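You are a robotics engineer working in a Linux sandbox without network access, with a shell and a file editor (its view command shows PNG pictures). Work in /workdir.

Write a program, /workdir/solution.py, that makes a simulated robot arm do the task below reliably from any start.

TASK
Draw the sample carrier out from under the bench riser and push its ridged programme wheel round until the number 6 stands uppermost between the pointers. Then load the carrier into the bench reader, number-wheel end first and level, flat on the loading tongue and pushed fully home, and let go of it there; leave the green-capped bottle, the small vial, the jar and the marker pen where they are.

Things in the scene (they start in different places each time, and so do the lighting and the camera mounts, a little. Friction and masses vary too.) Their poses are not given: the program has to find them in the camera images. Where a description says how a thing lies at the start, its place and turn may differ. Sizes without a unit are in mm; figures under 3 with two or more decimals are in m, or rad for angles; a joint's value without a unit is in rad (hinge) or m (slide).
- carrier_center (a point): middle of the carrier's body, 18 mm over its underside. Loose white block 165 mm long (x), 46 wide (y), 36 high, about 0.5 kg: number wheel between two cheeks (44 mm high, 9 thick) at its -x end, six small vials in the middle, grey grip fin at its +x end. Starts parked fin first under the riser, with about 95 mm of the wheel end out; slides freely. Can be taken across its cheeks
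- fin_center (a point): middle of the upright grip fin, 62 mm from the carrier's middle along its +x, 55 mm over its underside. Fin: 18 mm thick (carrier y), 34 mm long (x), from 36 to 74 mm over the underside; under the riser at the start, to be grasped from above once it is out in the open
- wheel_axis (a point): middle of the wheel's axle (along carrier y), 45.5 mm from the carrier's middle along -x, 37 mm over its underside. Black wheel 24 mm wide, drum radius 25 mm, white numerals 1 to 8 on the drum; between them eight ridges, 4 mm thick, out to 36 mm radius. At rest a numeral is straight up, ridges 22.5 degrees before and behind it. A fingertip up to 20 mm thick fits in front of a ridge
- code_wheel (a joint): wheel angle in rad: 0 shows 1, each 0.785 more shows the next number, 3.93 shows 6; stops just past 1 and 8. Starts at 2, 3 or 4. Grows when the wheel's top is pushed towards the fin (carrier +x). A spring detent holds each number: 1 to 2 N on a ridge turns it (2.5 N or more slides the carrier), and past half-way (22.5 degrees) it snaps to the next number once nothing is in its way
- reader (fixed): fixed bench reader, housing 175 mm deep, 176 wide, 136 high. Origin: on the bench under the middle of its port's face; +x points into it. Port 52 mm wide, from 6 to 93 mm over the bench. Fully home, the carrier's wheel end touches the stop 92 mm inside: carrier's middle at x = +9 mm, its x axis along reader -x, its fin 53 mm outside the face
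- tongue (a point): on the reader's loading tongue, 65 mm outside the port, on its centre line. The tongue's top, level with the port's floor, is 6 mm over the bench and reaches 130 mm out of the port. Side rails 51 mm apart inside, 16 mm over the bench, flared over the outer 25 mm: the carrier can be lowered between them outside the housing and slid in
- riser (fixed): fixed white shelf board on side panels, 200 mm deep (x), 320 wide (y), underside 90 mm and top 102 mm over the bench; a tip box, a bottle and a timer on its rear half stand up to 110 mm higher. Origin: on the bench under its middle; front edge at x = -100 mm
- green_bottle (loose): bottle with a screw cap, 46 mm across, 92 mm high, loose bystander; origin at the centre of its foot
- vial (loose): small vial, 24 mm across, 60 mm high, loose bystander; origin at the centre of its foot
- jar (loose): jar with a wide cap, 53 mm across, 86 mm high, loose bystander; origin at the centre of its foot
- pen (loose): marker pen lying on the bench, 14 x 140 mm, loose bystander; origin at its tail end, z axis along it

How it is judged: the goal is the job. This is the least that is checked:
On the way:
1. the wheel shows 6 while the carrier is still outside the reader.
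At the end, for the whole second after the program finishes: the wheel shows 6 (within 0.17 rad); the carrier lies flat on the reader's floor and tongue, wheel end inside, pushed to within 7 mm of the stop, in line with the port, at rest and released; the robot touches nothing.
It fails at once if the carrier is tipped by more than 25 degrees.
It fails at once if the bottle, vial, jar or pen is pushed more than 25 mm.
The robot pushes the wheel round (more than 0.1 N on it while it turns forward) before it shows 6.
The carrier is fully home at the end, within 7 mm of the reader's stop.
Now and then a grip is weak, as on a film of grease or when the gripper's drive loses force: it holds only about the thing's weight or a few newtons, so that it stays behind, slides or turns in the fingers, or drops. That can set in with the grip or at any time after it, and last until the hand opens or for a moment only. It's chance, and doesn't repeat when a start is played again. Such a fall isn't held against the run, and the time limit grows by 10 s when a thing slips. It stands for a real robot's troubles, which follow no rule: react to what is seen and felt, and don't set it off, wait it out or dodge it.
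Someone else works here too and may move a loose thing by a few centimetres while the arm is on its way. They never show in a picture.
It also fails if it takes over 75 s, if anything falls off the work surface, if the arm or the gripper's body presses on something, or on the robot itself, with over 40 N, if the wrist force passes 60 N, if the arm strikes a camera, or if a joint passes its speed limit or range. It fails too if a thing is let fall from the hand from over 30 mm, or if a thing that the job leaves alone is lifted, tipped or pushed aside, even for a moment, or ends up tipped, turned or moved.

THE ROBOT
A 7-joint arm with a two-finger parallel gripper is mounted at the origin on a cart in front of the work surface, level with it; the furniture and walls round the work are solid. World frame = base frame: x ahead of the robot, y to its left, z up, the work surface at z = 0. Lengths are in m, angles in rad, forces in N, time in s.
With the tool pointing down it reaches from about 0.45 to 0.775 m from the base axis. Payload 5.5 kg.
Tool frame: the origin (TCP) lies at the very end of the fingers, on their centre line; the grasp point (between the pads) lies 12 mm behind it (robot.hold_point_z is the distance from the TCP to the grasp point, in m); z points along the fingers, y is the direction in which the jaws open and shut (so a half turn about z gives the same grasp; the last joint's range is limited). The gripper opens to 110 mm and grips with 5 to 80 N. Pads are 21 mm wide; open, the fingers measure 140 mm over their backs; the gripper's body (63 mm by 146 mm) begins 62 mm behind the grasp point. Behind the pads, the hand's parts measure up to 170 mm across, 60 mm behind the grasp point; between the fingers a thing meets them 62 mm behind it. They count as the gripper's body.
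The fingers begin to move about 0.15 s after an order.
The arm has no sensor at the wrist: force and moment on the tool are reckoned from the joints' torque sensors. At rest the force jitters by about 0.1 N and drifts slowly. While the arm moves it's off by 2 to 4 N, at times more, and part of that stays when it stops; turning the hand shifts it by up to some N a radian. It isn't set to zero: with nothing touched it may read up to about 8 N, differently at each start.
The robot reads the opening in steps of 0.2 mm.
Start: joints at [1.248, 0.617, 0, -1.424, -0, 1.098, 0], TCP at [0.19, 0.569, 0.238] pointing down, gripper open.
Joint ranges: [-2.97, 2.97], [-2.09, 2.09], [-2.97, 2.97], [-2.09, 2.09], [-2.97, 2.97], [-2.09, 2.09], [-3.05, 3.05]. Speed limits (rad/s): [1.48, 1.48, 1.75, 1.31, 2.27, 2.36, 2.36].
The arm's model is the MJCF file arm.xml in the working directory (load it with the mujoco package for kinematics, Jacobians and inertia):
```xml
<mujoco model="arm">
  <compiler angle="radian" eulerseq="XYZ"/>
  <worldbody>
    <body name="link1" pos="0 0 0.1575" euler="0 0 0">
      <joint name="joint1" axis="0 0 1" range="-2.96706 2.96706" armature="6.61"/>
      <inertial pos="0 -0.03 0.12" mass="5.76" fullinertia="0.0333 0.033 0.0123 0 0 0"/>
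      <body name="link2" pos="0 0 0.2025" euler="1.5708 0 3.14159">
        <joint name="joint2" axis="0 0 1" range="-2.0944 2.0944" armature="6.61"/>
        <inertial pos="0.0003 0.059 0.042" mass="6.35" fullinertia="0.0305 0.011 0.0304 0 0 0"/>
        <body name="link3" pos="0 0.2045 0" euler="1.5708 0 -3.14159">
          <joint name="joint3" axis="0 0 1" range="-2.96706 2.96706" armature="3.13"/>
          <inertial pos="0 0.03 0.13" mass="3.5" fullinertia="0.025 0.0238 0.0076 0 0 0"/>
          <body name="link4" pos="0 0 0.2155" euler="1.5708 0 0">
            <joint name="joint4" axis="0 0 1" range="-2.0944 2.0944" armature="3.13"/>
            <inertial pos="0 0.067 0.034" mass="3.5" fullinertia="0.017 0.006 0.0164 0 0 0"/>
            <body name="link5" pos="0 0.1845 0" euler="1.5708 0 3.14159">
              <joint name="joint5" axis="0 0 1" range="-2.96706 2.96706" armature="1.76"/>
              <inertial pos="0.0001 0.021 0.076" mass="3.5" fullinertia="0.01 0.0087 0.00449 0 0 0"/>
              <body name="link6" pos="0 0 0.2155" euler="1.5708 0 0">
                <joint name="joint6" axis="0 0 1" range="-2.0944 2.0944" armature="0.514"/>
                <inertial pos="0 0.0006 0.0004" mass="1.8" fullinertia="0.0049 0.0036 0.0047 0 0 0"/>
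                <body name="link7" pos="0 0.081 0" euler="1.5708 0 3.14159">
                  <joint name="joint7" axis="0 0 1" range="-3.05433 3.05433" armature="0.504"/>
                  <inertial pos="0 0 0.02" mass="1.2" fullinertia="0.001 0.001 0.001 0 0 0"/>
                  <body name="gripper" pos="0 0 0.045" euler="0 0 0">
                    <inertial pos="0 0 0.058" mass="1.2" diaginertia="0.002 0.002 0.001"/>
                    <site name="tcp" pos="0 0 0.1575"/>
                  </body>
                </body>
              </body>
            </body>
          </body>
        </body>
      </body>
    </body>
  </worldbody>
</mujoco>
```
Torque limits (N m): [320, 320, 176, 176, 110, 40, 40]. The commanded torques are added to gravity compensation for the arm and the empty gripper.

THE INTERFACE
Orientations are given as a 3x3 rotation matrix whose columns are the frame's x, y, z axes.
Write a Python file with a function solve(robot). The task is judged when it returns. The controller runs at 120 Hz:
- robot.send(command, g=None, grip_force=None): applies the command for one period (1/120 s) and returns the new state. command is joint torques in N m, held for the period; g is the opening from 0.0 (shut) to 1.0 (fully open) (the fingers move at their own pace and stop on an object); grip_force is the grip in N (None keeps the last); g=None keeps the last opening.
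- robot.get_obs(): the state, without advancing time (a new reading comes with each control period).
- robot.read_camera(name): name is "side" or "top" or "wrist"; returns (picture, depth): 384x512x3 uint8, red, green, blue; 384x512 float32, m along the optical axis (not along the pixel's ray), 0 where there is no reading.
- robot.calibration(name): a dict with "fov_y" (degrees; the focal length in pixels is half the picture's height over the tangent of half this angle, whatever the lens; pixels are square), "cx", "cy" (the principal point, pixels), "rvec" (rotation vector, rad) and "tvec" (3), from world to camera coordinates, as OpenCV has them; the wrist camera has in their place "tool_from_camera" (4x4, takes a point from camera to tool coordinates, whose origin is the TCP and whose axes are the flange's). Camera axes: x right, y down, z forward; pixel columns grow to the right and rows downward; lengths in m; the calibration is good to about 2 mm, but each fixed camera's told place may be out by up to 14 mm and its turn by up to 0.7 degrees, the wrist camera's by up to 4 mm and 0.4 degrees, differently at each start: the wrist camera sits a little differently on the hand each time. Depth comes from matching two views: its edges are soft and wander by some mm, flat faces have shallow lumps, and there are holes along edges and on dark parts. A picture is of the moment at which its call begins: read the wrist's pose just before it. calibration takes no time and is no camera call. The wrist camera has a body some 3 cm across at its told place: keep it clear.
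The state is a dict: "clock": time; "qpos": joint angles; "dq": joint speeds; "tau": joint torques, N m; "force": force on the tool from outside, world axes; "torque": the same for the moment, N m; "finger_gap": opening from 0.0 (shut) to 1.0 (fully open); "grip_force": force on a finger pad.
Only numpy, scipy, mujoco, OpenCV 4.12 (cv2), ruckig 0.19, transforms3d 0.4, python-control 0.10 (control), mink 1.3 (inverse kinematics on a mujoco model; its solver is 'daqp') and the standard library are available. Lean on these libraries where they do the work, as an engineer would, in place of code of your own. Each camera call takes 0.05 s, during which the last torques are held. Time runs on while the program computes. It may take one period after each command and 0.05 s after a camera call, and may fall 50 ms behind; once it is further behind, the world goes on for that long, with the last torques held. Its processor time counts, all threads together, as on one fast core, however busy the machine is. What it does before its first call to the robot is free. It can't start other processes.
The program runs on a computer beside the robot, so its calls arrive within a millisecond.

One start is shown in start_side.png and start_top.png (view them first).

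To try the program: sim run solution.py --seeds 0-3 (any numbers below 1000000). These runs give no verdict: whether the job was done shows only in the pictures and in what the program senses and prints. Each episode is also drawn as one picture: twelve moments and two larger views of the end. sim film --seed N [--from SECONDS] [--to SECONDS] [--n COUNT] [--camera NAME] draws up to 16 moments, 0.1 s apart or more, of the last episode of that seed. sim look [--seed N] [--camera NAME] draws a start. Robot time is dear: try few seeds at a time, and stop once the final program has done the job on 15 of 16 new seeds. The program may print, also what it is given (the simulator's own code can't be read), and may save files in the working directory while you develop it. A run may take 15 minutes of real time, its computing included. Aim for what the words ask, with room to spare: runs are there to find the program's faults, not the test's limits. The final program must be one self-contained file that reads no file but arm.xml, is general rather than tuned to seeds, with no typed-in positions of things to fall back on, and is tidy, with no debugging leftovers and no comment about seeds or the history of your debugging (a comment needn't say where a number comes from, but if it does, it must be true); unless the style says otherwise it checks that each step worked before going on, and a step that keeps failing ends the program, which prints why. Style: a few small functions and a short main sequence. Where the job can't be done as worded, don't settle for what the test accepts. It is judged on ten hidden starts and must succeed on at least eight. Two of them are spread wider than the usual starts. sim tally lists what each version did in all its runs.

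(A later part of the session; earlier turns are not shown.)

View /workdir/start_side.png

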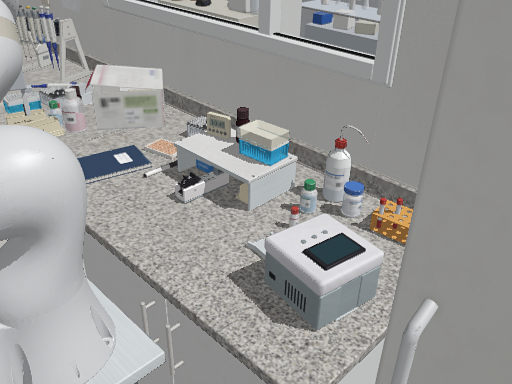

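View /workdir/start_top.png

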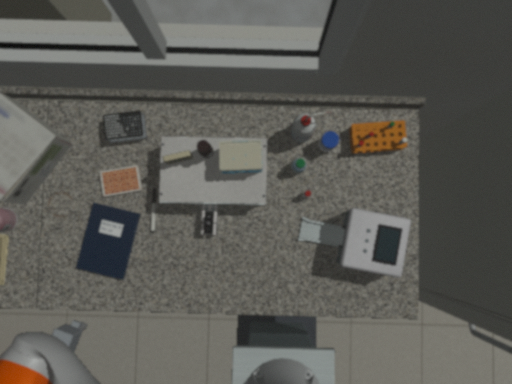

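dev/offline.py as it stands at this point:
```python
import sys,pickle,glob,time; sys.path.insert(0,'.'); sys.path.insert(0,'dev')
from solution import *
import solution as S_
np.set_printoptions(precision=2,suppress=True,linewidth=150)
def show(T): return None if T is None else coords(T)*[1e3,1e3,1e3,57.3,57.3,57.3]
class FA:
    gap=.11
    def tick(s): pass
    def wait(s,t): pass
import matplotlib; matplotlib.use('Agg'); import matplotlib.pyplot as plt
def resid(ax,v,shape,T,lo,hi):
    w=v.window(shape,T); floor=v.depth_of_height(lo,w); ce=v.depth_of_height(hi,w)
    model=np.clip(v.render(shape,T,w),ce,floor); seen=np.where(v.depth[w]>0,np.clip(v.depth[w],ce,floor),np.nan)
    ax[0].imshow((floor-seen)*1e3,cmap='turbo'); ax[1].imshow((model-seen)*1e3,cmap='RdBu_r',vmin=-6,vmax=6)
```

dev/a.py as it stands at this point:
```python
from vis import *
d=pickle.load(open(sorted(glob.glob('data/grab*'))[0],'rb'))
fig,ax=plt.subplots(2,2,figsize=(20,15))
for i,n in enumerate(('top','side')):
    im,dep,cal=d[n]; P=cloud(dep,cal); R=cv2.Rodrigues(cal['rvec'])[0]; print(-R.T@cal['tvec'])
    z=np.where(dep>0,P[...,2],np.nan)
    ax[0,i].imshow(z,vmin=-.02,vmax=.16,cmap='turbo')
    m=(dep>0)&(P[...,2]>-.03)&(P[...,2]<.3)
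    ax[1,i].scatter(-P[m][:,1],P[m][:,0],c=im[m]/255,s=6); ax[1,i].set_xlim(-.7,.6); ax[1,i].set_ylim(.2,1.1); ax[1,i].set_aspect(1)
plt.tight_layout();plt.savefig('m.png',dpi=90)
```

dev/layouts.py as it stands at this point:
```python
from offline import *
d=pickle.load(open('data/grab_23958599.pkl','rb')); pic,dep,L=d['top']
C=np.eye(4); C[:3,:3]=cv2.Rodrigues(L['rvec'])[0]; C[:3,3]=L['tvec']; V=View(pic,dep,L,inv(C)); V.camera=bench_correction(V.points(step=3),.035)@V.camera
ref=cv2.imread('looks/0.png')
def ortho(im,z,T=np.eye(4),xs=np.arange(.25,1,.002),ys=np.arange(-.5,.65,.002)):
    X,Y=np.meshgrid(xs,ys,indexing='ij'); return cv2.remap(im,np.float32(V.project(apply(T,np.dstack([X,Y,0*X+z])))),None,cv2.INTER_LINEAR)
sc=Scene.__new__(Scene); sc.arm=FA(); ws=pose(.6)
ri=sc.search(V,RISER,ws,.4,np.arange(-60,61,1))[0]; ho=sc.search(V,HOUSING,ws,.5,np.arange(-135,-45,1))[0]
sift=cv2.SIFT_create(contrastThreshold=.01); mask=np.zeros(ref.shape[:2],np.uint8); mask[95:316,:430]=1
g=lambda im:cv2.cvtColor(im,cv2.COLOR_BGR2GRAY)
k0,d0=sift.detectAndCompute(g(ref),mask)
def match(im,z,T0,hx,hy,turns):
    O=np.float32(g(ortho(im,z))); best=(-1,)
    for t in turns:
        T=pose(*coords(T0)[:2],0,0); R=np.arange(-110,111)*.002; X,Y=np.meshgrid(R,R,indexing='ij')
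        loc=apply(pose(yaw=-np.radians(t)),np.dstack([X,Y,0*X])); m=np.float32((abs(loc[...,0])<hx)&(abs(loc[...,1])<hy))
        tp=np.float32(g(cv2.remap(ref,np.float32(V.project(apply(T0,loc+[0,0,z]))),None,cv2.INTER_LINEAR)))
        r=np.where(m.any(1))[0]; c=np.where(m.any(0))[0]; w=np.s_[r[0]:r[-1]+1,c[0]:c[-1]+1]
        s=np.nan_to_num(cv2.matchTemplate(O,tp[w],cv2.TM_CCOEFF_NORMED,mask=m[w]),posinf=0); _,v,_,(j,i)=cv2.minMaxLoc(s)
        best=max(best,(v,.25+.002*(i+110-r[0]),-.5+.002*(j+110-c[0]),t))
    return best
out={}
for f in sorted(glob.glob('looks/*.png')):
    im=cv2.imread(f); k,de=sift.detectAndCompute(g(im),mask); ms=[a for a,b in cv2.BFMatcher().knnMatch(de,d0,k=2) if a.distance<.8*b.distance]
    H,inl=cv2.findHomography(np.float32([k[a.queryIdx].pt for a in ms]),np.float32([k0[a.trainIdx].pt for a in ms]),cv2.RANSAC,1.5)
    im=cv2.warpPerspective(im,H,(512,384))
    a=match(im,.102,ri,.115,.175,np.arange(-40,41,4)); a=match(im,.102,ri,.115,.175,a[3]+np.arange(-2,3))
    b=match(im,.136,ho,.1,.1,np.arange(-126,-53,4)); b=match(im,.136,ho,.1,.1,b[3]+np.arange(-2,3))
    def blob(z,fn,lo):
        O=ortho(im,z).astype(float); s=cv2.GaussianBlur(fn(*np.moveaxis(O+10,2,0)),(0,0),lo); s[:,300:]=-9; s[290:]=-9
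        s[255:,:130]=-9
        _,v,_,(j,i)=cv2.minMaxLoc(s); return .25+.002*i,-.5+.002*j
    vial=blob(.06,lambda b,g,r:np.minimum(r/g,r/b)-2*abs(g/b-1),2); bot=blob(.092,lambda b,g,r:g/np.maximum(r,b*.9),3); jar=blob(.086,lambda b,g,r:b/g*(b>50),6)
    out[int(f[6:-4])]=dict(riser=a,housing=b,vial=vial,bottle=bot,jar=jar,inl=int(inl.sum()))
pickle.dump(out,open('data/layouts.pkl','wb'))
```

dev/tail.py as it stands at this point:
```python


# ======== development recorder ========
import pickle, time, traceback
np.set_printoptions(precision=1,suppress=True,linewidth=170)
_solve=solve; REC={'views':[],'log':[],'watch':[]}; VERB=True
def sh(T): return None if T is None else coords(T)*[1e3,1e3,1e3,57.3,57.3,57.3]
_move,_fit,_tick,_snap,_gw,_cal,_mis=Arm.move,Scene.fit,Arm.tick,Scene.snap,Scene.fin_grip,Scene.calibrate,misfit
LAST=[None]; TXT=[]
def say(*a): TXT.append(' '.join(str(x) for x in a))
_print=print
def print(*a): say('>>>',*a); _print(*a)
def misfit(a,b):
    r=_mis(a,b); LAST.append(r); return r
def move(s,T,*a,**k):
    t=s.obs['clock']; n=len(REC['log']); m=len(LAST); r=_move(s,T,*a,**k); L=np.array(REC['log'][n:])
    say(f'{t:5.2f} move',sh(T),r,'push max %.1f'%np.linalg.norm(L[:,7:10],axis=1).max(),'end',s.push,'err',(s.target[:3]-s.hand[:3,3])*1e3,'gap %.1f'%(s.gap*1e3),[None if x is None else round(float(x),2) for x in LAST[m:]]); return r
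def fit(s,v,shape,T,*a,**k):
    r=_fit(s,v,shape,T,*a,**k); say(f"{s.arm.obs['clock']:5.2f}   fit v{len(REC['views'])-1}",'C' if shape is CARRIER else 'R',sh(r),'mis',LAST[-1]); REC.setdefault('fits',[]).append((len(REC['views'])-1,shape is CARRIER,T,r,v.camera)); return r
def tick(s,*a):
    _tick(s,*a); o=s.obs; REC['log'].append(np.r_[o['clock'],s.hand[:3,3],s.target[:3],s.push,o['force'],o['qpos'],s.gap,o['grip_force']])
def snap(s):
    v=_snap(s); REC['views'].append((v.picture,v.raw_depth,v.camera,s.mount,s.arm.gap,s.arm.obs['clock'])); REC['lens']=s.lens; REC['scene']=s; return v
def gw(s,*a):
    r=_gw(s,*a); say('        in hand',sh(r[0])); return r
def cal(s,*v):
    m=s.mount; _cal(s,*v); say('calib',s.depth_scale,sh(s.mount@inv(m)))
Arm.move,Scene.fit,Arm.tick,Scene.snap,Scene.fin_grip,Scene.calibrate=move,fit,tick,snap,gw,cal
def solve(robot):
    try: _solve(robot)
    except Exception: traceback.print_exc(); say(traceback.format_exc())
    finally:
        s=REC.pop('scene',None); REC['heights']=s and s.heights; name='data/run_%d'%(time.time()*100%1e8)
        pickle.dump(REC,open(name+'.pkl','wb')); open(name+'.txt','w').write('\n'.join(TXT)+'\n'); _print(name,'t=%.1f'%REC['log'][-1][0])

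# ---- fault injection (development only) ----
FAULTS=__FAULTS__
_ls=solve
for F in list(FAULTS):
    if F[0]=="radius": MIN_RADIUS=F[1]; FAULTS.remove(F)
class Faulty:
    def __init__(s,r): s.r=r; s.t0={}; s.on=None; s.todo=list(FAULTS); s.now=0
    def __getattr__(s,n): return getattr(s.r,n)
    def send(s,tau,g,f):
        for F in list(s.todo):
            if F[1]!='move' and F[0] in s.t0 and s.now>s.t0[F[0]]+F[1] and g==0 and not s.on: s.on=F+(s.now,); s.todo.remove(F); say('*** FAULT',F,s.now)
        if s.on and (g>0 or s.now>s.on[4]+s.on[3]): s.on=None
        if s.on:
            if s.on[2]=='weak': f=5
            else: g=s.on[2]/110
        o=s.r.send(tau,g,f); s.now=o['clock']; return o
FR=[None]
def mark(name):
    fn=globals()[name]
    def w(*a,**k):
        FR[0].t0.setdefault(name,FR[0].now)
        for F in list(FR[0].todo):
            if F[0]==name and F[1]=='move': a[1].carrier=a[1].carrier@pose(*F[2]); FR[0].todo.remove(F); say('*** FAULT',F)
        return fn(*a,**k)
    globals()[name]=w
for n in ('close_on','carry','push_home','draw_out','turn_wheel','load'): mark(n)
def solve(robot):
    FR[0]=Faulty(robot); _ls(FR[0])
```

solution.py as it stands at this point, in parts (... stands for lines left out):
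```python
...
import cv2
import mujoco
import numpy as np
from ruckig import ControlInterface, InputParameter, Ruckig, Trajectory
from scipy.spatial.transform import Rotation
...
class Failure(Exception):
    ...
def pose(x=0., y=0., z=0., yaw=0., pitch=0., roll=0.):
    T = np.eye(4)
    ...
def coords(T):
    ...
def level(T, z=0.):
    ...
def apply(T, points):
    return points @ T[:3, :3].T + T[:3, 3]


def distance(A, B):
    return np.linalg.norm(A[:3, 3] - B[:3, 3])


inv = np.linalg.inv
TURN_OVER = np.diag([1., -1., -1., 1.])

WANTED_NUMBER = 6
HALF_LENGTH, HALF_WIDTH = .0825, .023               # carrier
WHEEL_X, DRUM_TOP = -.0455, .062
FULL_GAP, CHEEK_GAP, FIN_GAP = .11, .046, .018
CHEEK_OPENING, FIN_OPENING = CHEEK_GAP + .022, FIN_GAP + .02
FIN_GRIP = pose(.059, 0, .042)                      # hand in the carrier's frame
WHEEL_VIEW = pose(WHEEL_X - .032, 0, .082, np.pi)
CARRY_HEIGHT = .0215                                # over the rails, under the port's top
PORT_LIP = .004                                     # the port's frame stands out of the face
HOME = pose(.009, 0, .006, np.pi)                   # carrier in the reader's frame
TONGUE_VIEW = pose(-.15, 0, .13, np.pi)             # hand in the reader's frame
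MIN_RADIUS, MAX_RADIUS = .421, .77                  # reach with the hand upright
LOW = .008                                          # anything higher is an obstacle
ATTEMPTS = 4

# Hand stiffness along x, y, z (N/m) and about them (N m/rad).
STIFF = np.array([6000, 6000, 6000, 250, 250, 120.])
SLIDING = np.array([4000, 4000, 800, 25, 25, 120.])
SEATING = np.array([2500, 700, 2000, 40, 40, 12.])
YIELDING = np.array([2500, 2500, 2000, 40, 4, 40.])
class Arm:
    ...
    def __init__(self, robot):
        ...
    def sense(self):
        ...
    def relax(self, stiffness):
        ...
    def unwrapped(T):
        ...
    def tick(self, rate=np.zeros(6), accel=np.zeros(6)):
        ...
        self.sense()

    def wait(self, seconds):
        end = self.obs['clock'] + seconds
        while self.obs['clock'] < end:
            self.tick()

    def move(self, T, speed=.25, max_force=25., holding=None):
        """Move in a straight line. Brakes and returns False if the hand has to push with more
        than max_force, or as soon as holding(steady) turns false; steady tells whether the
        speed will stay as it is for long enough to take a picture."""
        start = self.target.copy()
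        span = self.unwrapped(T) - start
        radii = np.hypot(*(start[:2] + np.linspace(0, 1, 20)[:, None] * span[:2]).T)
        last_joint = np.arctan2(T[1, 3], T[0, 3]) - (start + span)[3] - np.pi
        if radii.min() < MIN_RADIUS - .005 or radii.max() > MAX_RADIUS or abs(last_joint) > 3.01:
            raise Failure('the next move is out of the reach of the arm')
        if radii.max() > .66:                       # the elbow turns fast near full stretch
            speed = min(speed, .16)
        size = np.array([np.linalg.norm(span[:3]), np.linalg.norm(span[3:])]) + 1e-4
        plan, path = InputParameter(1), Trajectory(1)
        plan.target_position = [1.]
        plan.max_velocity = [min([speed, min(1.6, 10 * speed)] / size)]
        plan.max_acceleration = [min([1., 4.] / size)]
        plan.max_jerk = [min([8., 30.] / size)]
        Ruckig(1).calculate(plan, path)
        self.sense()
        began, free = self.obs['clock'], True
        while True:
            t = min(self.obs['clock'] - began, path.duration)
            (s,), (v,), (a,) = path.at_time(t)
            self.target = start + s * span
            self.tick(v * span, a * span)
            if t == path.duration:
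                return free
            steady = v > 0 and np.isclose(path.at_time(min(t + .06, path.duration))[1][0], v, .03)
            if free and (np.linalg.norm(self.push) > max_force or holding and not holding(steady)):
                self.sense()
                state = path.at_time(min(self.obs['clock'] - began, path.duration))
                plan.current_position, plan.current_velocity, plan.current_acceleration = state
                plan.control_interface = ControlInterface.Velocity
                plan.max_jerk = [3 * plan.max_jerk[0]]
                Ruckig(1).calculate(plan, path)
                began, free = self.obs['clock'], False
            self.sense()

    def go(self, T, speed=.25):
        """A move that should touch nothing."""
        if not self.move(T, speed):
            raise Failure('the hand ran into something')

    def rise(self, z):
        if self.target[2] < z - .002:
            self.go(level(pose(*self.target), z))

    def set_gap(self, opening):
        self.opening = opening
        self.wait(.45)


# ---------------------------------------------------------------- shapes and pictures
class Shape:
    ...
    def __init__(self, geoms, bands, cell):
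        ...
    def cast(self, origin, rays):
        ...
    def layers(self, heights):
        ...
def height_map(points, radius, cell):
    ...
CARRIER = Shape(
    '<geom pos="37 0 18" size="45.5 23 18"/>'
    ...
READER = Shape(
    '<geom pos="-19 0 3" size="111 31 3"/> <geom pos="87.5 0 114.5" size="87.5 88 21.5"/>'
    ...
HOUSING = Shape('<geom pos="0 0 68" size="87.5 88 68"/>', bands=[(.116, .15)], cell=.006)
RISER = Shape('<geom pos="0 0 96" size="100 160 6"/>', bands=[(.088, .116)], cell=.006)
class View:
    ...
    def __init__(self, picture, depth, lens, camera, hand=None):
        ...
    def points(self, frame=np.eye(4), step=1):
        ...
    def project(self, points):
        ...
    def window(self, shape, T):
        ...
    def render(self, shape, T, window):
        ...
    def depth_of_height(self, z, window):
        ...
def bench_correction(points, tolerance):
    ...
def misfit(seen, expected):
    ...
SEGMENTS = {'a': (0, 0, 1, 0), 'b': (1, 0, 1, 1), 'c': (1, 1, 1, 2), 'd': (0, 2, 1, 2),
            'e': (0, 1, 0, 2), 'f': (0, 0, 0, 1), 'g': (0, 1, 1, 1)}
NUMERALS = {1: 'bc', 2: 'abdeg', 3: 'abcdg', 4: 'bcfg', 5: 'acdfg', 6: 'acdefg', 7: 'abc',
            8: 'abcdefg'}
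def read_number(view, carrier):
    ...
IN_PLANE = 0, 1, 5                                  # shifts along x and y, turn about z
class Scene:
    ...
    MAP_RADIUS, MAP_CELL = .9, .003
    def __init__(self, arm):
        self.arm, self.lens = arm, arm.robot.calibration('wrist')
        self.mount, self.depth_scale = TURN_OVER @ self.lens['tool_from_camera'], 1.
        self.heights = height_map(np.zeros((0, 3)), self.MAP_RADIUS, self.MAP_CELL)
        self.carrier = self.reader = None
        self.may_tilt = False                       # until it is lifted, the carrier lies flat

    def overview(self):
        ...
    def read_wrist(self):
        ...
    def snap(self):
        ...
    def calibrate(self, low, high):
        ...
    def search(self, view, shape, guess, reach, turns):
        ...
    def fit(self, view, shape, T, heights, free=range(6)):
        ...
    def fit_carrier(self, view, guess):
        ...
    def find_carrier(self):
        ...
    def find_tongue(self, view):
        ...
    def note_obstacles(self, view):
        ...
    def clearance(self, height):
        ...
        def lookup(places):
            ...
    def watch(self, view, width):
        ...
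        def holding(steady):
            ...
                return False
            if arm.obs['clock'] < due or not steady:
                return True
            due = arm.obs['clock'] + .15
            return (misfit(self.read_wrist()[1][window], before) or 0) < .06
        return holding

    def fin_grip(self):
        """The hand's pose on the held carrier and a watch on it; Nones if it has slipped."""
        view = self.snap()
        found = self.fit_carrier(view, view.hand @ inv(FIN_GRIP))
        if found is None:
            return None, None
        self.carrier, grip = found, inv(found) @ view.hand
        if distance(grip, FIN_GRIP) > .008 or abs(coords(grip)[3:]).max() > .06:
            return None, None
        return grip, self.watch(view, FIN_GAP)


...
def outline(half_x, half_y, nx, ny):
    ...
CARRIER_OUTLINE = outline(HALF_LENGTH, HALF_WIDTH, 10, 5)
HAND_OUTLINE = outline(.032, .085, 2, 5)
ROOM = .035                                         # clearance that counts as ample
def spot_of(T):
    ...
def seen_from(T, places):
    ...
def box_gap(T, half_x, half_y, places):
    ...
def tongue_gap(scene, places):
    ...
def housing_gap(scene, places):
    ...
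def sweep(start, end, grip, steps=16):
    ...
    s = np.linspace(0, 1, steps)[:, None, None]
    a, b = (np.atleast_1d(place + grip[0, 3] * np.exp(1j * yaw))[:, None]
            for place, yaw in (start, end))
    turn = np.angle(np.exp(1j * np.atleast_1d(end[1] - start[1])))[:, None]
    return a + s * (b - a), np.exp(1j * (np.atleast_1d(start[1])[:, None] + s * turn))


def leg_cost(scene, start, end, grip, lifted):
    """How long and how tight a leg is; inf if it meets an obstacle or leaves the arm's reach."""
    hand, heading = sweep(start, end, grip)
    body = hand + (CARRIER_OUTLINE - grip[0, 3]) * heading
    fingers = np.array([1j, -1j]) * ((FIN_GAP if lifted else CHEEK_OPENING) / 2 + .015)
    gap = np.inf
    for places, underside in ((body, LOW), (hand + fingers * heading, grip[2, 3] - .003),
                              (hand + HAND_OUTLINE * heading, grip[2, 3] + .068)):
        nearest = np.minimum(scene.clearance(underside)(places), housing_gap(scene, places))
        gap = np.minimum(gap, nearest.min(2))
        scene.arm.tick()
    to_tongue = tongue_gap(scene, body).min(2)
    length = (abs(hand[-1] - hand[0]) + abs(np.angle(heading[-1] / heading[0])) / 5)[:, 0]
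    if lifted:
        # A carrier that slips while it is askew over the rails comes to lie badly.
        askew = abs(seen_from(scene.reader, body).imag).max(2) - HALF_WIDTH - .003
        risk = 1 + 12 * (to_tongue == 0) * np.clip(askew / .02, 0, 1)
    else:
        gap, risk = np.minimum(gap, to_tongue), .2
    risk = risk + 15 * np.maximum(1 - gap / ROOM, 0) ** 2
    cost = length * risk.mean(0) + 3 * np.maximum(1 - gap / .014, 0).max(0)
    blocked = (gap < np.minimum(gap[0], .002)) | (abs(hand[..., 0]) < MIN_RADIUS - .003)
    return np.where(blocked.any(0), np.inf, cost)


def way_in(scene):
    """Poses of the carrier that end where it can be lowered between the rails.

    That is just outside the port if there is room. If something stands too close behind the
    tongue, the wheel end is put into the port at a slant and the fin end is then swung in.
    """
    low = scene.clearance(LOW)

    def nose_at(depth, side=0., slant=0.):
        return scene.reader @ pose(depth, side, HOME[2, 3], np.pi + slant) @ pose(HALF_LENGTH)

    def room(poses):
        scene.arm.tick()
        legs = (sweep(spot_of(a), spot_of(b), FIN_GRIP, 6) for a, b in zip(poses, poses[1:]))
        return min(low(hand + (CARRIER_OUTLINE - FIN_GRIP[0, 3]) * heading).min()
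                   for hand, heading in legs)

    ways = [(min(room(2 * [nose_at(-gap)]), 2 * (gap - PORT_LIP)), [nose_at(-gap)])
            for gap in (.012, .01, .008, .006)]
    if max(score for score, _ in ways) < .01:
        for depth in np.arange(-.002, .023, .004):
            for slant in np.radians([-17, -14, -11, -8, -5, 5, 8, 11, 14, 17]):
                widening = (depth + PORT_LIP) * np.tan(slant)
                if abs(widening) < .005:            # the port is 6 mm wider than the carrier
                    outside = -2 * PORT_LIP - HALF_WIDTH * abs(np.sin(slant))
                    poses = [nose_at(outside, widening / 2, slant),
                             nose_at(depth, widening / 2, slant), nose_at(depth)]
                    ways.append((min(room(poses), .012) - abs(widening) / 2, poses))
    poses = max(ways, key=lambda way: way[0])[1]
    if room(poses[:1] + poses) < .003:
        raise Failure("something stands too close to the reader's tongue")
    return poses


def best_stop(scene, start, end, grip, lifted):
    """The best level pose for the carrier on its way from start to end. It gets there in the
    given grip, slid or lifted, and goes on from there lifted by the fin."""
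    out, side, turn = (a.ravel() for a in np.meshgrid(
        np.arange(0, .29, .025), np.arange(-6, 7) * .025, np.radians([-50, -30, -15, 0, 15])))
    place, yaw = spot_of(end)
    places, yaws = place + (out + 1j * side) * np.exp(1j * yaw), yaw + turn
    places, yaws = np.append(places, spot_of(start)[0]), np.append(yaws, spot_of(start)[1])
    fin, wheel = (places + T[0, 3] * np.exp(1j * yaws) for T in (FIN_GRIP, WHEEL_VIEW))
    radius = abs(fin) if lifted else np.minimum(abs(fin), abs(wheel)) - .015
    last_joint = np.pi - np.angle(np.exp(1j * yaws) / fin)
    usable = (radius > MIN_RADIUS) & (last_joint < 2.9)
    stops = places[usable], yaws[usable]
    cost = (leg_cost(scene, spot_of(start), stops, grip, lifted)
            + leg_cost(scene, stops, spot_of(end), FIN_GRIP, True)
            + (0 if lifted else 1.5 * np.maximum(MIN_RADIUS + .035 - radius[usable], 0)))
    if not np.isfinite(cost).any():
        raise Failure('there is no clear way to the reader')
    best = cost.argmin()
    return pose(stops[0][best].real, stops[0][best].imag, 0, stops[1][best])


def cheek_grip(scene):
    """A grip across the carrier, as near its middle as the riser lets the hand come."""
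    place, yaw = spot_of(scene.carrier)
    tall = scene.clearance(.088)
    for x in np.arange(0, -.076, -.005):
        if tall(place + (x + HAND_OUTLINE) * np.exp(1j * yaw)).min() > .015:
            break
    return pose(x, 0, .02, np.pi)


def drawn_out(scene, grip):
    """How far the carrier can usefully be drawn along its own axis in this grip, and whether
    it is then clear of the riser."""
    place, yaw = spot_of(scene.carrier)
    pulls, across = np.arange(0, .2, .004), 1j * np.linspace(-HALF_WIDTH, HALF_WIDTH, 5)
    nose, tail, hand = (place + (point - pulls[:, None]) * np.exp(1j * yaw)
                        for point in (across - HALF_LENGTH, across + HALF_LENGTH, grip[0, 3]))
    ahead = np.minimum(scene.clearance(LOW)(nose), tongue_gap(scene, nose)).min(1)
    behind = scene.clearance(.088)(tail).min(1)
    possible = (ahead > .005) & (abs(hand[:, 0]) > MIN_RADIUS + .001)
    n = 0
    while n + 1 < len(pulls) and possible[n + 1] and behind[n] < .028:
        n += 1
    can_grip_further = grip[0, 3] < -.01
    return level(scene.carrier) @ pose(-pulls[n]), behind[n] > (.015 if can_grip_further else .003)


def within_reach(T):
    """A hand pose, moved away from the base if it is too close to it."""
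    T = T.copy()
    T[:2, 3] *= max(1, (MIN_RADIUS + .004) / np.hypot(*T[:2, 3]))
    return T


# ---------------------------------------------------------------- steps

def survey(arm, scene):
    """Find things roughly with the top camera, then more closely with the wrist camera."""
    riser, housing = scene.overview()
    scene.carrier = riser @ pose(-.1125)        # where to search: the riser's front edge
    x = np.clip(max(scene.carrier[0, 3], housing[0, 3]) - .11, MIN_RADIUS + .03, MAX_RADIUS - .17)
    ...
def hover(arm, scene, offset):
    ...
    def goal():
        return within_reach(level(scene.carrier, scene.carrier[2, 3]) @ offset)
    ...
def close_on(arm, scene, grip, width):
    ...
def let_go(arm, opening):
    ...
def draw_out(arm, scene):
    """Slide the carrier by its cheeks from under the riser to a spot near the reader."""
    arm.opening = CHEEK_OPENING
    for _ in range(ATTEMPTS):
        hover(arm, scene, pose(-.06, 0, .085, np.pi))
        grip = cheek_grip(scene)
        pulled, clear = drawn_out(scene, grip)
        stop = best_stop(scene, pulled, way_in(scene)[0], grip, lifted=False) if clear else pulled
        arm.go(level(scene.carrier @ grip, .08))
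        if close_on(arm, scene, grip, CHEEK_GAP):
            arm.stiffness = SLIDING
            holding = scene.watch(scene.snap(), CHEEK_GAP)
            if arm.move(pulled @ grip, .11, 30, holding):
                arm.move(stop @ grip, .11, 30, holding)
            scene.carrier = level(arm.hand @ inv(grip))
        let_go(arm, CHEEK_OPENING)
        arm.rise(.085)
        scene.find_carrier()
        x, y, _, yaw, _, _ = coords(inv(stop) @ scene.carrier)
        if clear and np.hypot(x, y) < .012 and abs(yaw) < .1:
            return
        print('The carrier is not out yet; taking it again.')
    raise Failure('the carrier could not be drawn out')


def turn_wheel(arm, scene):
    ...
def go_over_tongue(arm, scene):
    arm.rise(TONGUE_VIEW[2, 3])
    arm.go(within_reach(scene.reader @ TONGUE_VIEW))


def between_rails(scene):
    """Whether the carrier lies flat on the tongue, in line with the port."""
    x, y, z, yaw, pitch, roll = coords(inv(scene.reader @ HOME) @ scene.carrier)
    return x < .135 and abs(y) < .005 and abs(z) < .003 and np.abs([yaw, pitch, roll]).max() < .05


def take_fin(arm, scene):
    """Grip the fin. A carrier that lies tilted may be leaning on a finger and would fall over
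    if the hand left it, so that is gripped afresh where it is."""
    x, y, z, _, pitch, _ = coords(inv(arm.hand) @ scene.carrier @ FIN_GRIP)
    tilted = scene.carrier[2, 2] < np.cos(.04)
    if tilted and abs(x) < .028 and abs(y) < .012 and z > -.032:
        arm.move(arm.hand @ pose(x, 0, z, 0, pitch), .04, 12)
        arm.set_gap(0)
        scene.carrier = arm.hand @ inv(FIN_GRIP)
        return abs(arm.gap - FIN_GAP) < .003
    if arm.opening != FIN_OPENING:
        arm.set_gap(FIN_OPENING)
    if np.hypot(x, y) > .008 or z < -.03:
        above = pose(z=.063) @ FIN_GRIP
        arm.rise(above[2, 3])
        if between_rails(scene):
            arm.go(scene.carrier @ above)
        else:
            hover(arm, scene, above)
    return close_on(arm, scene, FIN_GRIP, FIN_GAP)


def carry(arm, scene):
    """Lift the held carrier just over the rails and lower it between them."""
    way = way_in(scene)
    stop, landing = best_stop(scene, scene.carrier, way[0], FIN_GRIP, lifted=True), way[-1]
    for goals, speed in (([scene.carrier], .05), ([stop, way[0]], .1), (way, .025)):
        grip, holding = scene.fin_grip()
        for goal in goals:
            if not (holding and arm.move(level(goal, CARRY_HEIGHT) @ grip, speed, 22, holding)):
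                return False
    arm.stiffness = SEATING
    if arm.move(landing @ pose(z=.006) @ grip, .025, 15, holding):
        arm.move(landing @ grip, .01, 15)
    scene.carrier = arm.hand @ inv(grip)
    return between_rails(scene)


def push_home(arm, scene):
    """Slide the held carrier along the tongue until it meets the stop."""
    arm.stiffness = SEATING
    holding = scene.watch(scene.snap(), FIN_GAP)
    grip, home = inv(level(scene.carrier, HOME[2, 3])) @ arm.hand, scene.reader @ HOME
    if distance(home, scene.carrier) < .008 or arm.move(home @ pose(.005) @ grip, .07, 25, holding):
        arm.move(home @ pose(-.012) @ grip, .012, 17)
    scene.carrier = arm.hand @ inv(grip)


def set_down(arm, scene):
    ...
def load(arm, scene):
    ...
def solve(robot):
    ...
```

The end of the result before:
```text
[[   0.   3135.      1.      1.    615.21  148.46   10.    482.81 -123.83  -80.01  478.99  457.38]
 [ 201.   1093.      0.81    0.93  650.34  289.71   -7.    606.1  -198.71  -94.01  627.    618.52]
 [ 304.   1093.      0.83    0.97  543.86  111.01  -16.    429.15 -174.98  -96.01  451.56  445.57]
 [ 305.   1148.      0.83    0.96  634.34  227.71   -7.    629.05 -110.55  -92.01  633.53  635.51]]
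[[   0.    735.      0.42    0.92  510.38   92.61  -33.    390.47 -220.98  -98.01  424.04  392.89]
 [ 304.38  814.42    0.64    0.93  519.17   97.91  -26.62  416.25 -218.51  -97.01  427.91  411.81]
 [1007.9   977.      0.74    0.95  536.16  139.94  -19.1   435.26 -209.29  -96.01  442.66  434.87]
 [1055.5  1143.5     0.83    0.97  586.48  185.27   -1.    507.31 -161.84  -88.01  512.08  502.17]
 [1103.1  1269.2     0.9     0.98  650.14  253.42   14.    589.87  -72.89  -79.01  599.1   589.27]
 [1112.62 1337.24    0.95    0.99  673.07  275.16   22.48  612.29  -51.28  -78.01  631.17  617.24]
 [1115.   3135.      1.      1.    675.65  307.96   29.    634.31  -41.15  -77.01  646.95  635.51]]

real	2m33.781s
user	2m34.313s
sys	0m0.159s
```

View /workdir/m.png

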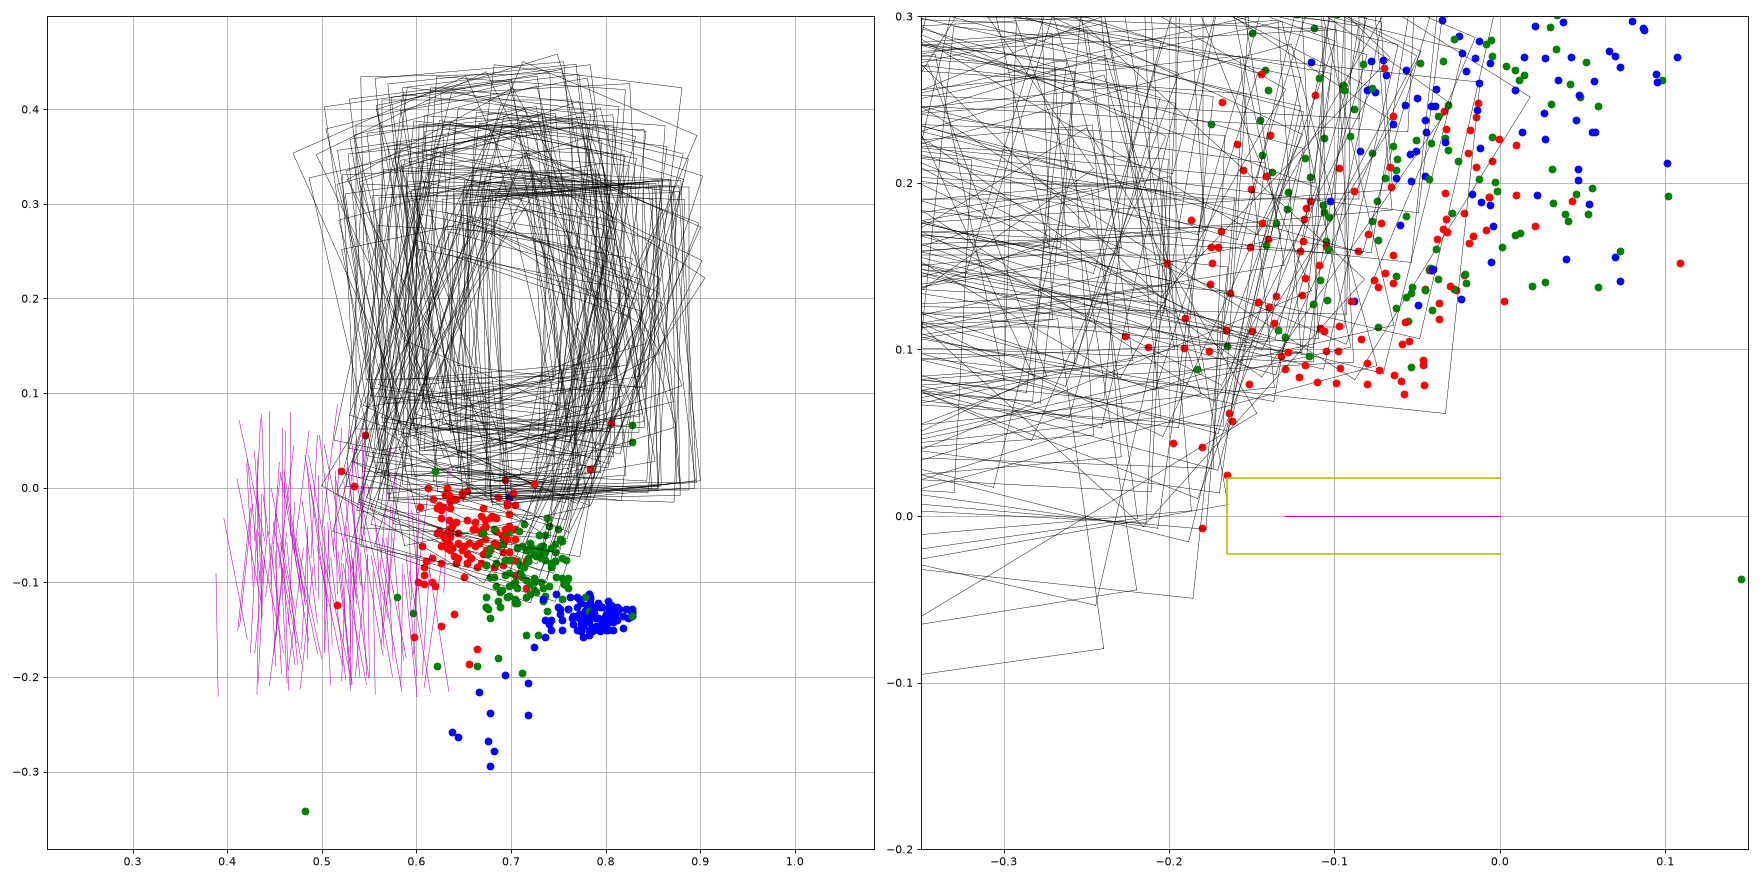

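```bash
cd /workdir && cp solution.py dev/solution_v20.py && cat dev/ed.py && python - <<'E'
import sys; sys.path.insert(0,'dev')
from offline import *
R=pickle.load(open('data/run_22773539.pkl','rb')); print(show(R['views'][-1][3]), R['lens'])
O=pickle.load(open('data/layouts.pkl','rb')); rows=[]
for s,o in O.items():
    rd=pose(*o['housing'][1:3],0,np.radians(o['housing'][3]))@pose(-.0875); c=coords(rd); rd=pose(c[0]-.0055,c[1]-.0085,0,c[3]-np.radians(3.3))
    r=[1e3*np.hypot(*(rd@pose(-d))[:2,3]) for d in (0,.056,.1,.149)]
    rows.append(np.r_[s,show(rd)[[0,1,3]],r])
r=np.array(rows); print(r[np.argsort(r[:,5:].min(1))][:14])
E
```

```text
s=open('solution.py').read()
def rep(a,b):
    global s
    assert s.count(a)>=1,a
    s=s.replace(a,b)
def between(a,b,new):
    global s
    i=s.index(a); j=s.index(b,i); s=s[:i]+new+s[j:]
def save(): open('solution.py','w').write(s)
[-70.43  -0.24 139.93  89.83   0.03 163.89] {'fov_y': 68.62893952094942, 'cx': 255.03115032181955, 'cy': 191.43130387774872, 'tool_from_camera': array([[-0.  ,  0.96,  0.28, -0.07],
       [-1.  , -0.  ,  0.  , -0.  ],
       [ 0.  , -0.28,  0.96, -0.14],
       [ 0.  ,  0.  ,  0.  ,  1.  ]])}
[[1081.    415.8  -168.61  -82.31  448.69  423.68  408.36  396.39]
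 [1072.    384.97 -229.01  -92.31  447.94  424.13  409.85  399.08]
 [1004.    429.8  -126.61  -82.31  448.06  428.25  417.31  410.38]
 [1026.    434.31  -64.91  -81.31  439.13  425.94  420.55  419.93]
 [1096.    421.92 -113.12  -90.31  436.82  426.06  422.65  424.22]
 [1006.    429.35 -107.48  -87.31  442.6   429.82  424.71  424.35]
 [1013.    405.65 -159.48  -99.31  435.87  427.59  426.17  429.91]
 [1000.    407.65 -155.48  -99.31  436.29  428.58  427.6   431.81]
 [1085.    423.08  -65.12  -96.31  428.06  429.33  435.4   447.2 ]
 [1027.    432.4   -99.21  -89.31  443.63  433.87  431.18  433.44]
 [1088.    426.5  -107.    -93.31  439.72  432.75  432.32  437.08]
 [1078.    454.31 -182.91  -81.31  489.75  463.73  447.15  433.24]
 [1069.    431.45 -145.05  -91.31  455.18  441.79  436.05  434.84]
 [1020.    435.45  -61.05  -91.31  439.71  436.75  439.44  447.55]]
```

```bash
cd /workdir && cat > dev/e2.py <<'E'
exec(open('dev/ed.py').read())
rep('''inv = np.linalg.inv
''','''def wrist_place(hand):
    """Where in the bench plane the arm's wrist is, as x + iy."""
    return complex(*(hand[:2, 3] + WRIST_HEIGHT * hand[:2, 2]))


inv = np.linalg.inv
''')
rep('''FIN_GRIP = pose(.059, 0, .042)                      # hand in the carrier's frame
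''','''UPRIGHT_FIN_GRIP = pose(.059, 0, .042)              # hand in the carrier's frame
''')
rep('''MIN_RADIUS, MAX_RADIUS = .421, .77                  # reach with the hand upright
''','''WRIST_HEIGHT = .2835                                # from the fingertips to the wrist's centre
MIN_RADIUS, MAX_RADIUS = .421, .77                  # how near and how far the wrist can go
''')
# arm
rep('''    def move(self, T, speed''','''    def radii(self, T):
        """The wrist's distances from the base axis on the straight way to T."""
        return np.abs(np.linspace(wrist_place(pose(*self.target)), wrist_place(T), 20))

    def move(self, T, speed''')
rep('''        radii = np.hypot(*(start[:2] + np.linspace(0, 1, 20)[:, None] * span[:2]).T)
''','''        radii = self.radii(T)
''')
between('''        """A move that should touch nothing."""''','''    def set_gap''','''        """A move that should touch nothing. It bends round the base if it has to."""
        way = [T]
        if self.radii(T).min() < MIN_RADIUS - .004:
            swing = np.angle(wrist_place(T) / wrist_place(self.hand))
            middle = pose(*(self.target + self.unwrapped(T)) / 2)
            way.insert(0, within_reach(middle, MIN_RADIUS / np.cos(swing / 2)))
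        if not all(self.move(goal, speed) for goal in way):
            raise Failure('the hand ran into something')

    def rise(self, z):
        if self.target[2] < z - .002:
            self.go(pose(z=z - self.target[2]) @ pose(*self.target))

''')
between('def within_reach(T):','# ---------------------------------------------------------------- steps','')
rep('''inv = np.linalg.inv
''','''def within_reach(hand, radius):
    """A hand pose, moved away from the base if the wrist is within the radius."""
    wrist = wrist_place(hand)
    shift = wrist * max(radius / abs(wrist) - 1, 0)
    return pose(shift.real, shift.imag) @ hand


inv = np.linalg.inv
''')
rep("within_reach(level(scene.carrier, scene.carrier[2, 3]) @ offset)","within_reach(level(scene.carrier, scene.carrier[2, 3]) @ offset, MIN_RADIUS)")
rep("within_reach(scene.reader @ TONGUE_VIEW)","within_reach(scene.reader @ TONGUE_VIEW, MIN_RADIUS)")
# scene
rep('''        self.carrier = self.reader = None
''','''        self.carrier = self.reader = None
        self.grip = UPRIGHT_FIN_GRIP                # how the fin is to be held
''')
rep("view.hand @ inv(FIN_GRIP))","view.hand @ inv(self.grip))")
rep('''        if distance(grip, FIN_GRIP) > .008 or abs(coords(grip)[3:]).max() > .06:
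''','''        if distance(grip, self.grip) > .008 or abs(coords(inv(self.grip) @ grip)[3:]).max() > .06:
''')
rep("def fin_grip(self):","def grip_seen(self):"); rep("scene.fin_grip()","scene.grip_seen()")
# planner
between('def leg_cost','    to_tongue = tongue_gap','''def swept_gap(scene, hand, heading, grip, opening):
    """How far the carrier, the fingers and the gripper's body keep from the things mapped."""
    body = HAND_OUTLINE + .075 * grip[0, 2]
    fingers = np.array([1j, -1j]) * (opening / 2 + .015)
    parts = ((CARRIER_OUTLINE - grip[0, 3], LOW), (fingers, grip[2, 3] - .003),
             (body, grip[2, 3] + .068))
    return np.min([scene.clearance(underside)(hand + points * heading).min(2)
                   for points, underside in parts], axis=0)


def leg_cost(scene, start, end, grip, lifted):
    """How long and how tight a leg is; inf if it meets an obstacle or leaves the arm's reach."""
    hand, heading = sweep(start, end, grip)
    body = hand + (CARRIER_OUTLINE - grip[0, 3]) * heading
    gap = swept_gap(scene, hand, heading, grip, FIN_GAP if lifted else CHEEK_OPENING)
    scene.arm.tick()
    for places in (body, hand + (HAND_OUTLINE + .09 * grip[0, 2]) * heading):
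        gap = np.minimum(gap, housing_gap(scene, places).min(2))
    scene.arm.tick()
''')
rep('''    blocked = (gap < np.minimum(gap[0], .002)) | (abs(hand[..., 0]) < MIN_RADIUS - .003)
''','''    wrist = (hand + WRIST_HEIGHT * grip[0, 2] * heading)[..., 0]
    blocked = (gap < np.minimum(gap[0], .002)) | (abs(wrist) < MIN_RADIUS - .003)
''')
between('def way_in','def cheek_grip','''def way_in(scene):
    """Poses of the carrier that end where it can be lowered between the rails.

    That is just outside the port if there is room. If something stands too close behind the
    tongue, the wheel end is put into the port at a slant and the fin end is then swung in.
    """
    def nose_at(depth, side=0., slant=0.):
        return scene.reader @ pose(depth, side, HOME[2, 3], np.pi + slant) @ pose(HALF_LENGTH)

    def slanted(slant, widening, first_slant):
        """The slant may use up this much of the 6 mm by which the port is wider."""
        depth = min(widening / np.tan(abs(slant)) - PORT_LIP, .022)
        side = (depth + PORT_LIP + HALF_WIDTH * np.sin(abs(slant))) * np.tan(slant) / 2
        outside = -2 * PORT_LIP - HALF_WIDTH * np.sin(abs(first_slant))
        return [nose_at(outside, 0, first_slant), nose_at(depth, side, slant), nose_at(depth)]

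    def room(ways):
        spots = np.array([[spot_of(T) for T in way[:1] + way] for way in ways])
        places, yaws = spots[..., 0], spots[..., 1].real
        legs = sweep((places[:, :-1].ravel(), yaws[:, :-1].ravel()),
                     (places[:, 1:].ravel(), yaws[:, 1:].ravel()), UPRIGHT_FIN_GRIP, 6)
        scene.arm.tick()
        return swept_gap(scene, *legs, UPRIGHT_FIN_GRIP, FIN_GAP).reshape(6, len(ways), -1).min((0, 2))

    gaps = np.array([.012, .01, .008, .006])
    ways = [[nose_at(-gap)] for gap in gaps]
    scores = np.minimum(room(ways), 2 * (gaps - PORT_LIP))
    if scores.max() < .01:
        for widening in (.002, .0045):
            more = [slanted(slant, widening, factor * slant) for factor in (1, 1.5, 2)
                    for slant in np.radians([6, -6, 9, -9, 13, -13, 17, -17])]
            ways, scores = ways + more, np.r_[scores, np.minimum(room(more), .012) - widening / 2]
    if scores.max() < .002:
        raise Failure("something stands too close to the reader's tongue")
    return ways[scores.argmax()]


def fin_grip(scene, first):
    """The grip on the fin with which the carrier can be taken from a first pose to the stop.
    Where that is too near the base, the hand leans towards the reader; the jaws stay level."""
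    for lean in np.radians(np.arange(0, 25, 3)):
        grip = pose(z=.012 + .01 * lean) @ UPRIGHT_FIN_GRIP @ pose(pitch=-lean) @ pose(z=-.012)
        track = np.linspace(wrist_place(first @ grip), wrist_place(scene.reader @ HOME @ grip), 10)
        if abs(track).min() > MIN_RADIUS - .002:
            return grip
    raise Failure("the reader's tongue is too near the base of the arm")


def best_stop(scene, start, end, grip, lifted):
    """The best level pose for the carrier on its way from start to end. It gets there in the
    given grip, slid or lifted, and goes on from there lifted by the fin."""
    out, side, turn = (a.ravel() for a in np.meshgrid(
        np.arange(0, .29, .025), np.arange(-6, 7) * .025, np.radians([-50, -30, -15, 0, 15])))
    place, yaw = spot_of(end)
    places, yaws = place + (out + 1j * side) * np.exp(1j * yaw), yaw + turn
    places, yaws = np.append(places, spot_of(start)[0]), np.append(yaws, spot_of(start)[1])
    fin, wheel = (places + wrist_place(T) * np.exp(1j * yaws) for T in (scene.grip, WHEEL_VIEW))
    radius = abs(fin) if lifted else np.minimum(abs(fin), abs(wheel)) - .015
    last_joint = np.pi - np.angle(np.exp(1j * yaws) / fin)
    usable = (radius > MIN_RADIUS) & (last_joint < 2.9)
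    stops = places[usable], yaws[usable]
    cost = (leg_cost(scene, spot_of(start), stops, grip, lifted)
            + leg_cost(scene, stops, spot_of(end), scene.grip, True)
            + (0 if lifted else 1.5 * np.maximum(MIN_RADIUS + .035 - radius[usable], 0)))
    if not np.isfinite(cost).any():
        raise Failure('there is no clear way to the reader')
    best = cost.argmin()
    return pose(stops[0][best].real, stops[0][best].imag, 0, stops[1][best])


''')
# steps
rep('''        stop = best_stop(scene, pulled, way_in(scene)[0], grip, lifted=False) if clear else pulled
''','''        way = way_in(scene)
        scene.grip = fin_grip(scene, way[-1])
        stop = best_stop(scene, pulled, way[0], grip, lifted=False) if clear else pulled
''')
i=s.index('def take_fin'); s=s[:i]+s[i:].replace('FIN_GRIP','scene.grip')
rep('''    x, y, z, _, pitch, _ = coords(inv(arm.hand) @ scene.carrier @ scene.grip)
''','''    scene.grip = fin_grip(scene, scene.carrier if between_rails(scene) else way_in(scene)[-1])
    x, y, z, _, pitch, _ = coords(inv(arm.hand) @ scene.carrier @ scene.grip)
''')
rep('''    if distance(home, scene.carrier) < .008 or arm.move(home @ pose(.005) @ grip, .07, 25, holding):
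        arm.move(home @ pose(-.012) @ grip, .012, 17)
''','''    lean = -grip[0, 2]
    if lean > .13:                                  # the gripper's body would meet the housing
        arm.move(home @ pose(.08 * lean) @ grip, .07, 25, holding)
    elif (distance(home, scene.carrier) < .008
          or arm.move(home @ pose(.005) @ grip, .07, 25, holding)):
        arm.move(home @ pose(-.012) @ grip, .012, 17)
''')
rep('''    """Slide the held carrier along the tongue until it meets the stop."""''','''    """Slide the held carrier along the tongue to the stop, or as far as a leaning hand can."""''')
rep('''        arm.move(level(arm.hand, scene.grip[2, 3]), .015, 12)
''','''        arm.move(level(arm.hand @ inv(scene.grip)) @ scene.grip, .015, 12)
''')
save()
E
python dev/e2.py && sed -i 's/Scene.fin_grip/Scene.grip_seen/g' dev/tail.py && python - <<'E'
import sys; sys.path.insert(0,'dev')
from offline import *
d=pickle.load(open('data/grab_23958599.pkl','rb')); pic,dep,L=d['top']
C=np.eye(4); C[:3,:3]=cv2.Rodrigues(L['rvec'])[0]; C[:3,3]=L['tvec']; V=View(pic,dep,L,inv(C)); V.camera=bench_correction(V.points(step=3),.035)@V.camera
sc=Scene.__new__(Scene); sc.arm=FA(); ri=sc.search(V,RISER,pose(.6),.4,np.arange(-60,61,1))[0]
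h=height_map(V.points(ri),.2,.004); plt.figure(figsize=(10,9)); plt.imshow(h,extent=[-202,202]*2,origin='lower',cmap='turbo'); plt.colorbar(); plt.grid(); plt.savefig('m.png')
E
cat dev/ctl.py | head -40
```

View /workdir/m.png

```text
import numpy as np, mujoco, cv2, pickle
from ruckig import Ruckig, InputParameter, Trajectory, Synchronization
from scipy.spatial.transform import Rotation as Rot
DT=1/120
def rot(p): return Rot.from_euler('ZYX',p[3:]).as_matrix()@np.diag([1,-1,-1.])
class Arm:
    def __init__(s,robot):
        s.m=mujoco.MjModel.from_xml_path('arm.xml'); s.m.opt.gravity[:]=0; s.d=mujoco.MjData(s.m)
        s.r=robot; s.o=robot.get_obs(); s.q=s.o['qpos'].copy(); s.dq=np.zeros(7); s.I=np.zeros(7)
        T,_=s.fk(s.q); s.p=np.r_[T[:3,3],s.q[0]-s.q[6]-np.pi,0,0]; print(T,rot(s.p)); s.log=[]; s.g=1.; s.f=40
    def fk(s,q):
        s.d.qpos[:]=q; mujoco.mj_kinematics(s.m,s.d); mujoco.mj_comPos(s.m,s.d)
        J=np.zeros((6,7)); mujoco.mj_jacSite(s.m,s.d,J[:3],J[3:],0)
        T=np.eye(4); T[:3,:3]=s.d.site_xmat[0].reshape(3,3); T[:3,3]=s.d.site_xpos[0]; return T,J
    def step(s,p):
        R=rot(p); q=s.q.copy(); idx=[0,1,3,4,5,6]
        for _ in range(2):
            T,J=s.fk(q); q[idx]+=np.linalg.solve(J[:,idx],np.r_[p[:3]-T[:3,3],cv2.Rodrigues(R@T[:3,:3].T)[0].ravel()])
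        dq=(q-s.q)/DT; ddq=np.clip((dq-s.dq)/DT,-15,15)
        e=s.q-s.o['qpos']; de=(dq+s.dq)/2-s.o['dq']
        w=30
        s.I+=e*DT*8
        s.d.qpos[:]=s.o['qpos']; s.d.qvel[:]=s.dq; s.d.qacc[:]=ddq+w*w*(e+s.I)+1.6*w*de
        mujoco.mj_inverse(s.m,s.d); tau=s.d.qfrc_inverse.copy()
        s.q,s.dq,s.p=q,dq,np.array(p)
        s.o=s.r.send(tau,s.g,s.f)
        T,_=s.fk(s.o['qpos'])
        s.log.append(np.r_[s.o['clock'],p[:3]-T[:3,3],s.o['force'],tau,s.q-s.o['qpos'],s.o['dq'],s.o['finger_gap'],s.o['grip_force']])
    def move(s,p,v=.35):
        i=InputParameter(6); i.current_position=list(s.p); i.target_position=list(p); i.synchronization=Synchronization.Phase
        i.max_velocity=[v]*3+[1.5]*3; i.max_acceleration=[1.]*3+[4]*3; i.max_jerk=[6]*3+[25]*3
        t=Trajectory(6); Ruckig(6).calculate(i,t)
        for k in np.arange(DT,t.duration+DT,DT): s.step(np.array(t.at_time(min(k,t.duration))[0]))
    def wait(s,t):
        for _ in range(int(t/DT)): s.step(s.p)
    def shot(s):
        T,_=s.fk(s.r.get_obs()['qpos']); im,d=s.r.read_camera('wrist'); s.o=s.r.get_obs(); return im,d,s.r.calibration('wrist'),T
```

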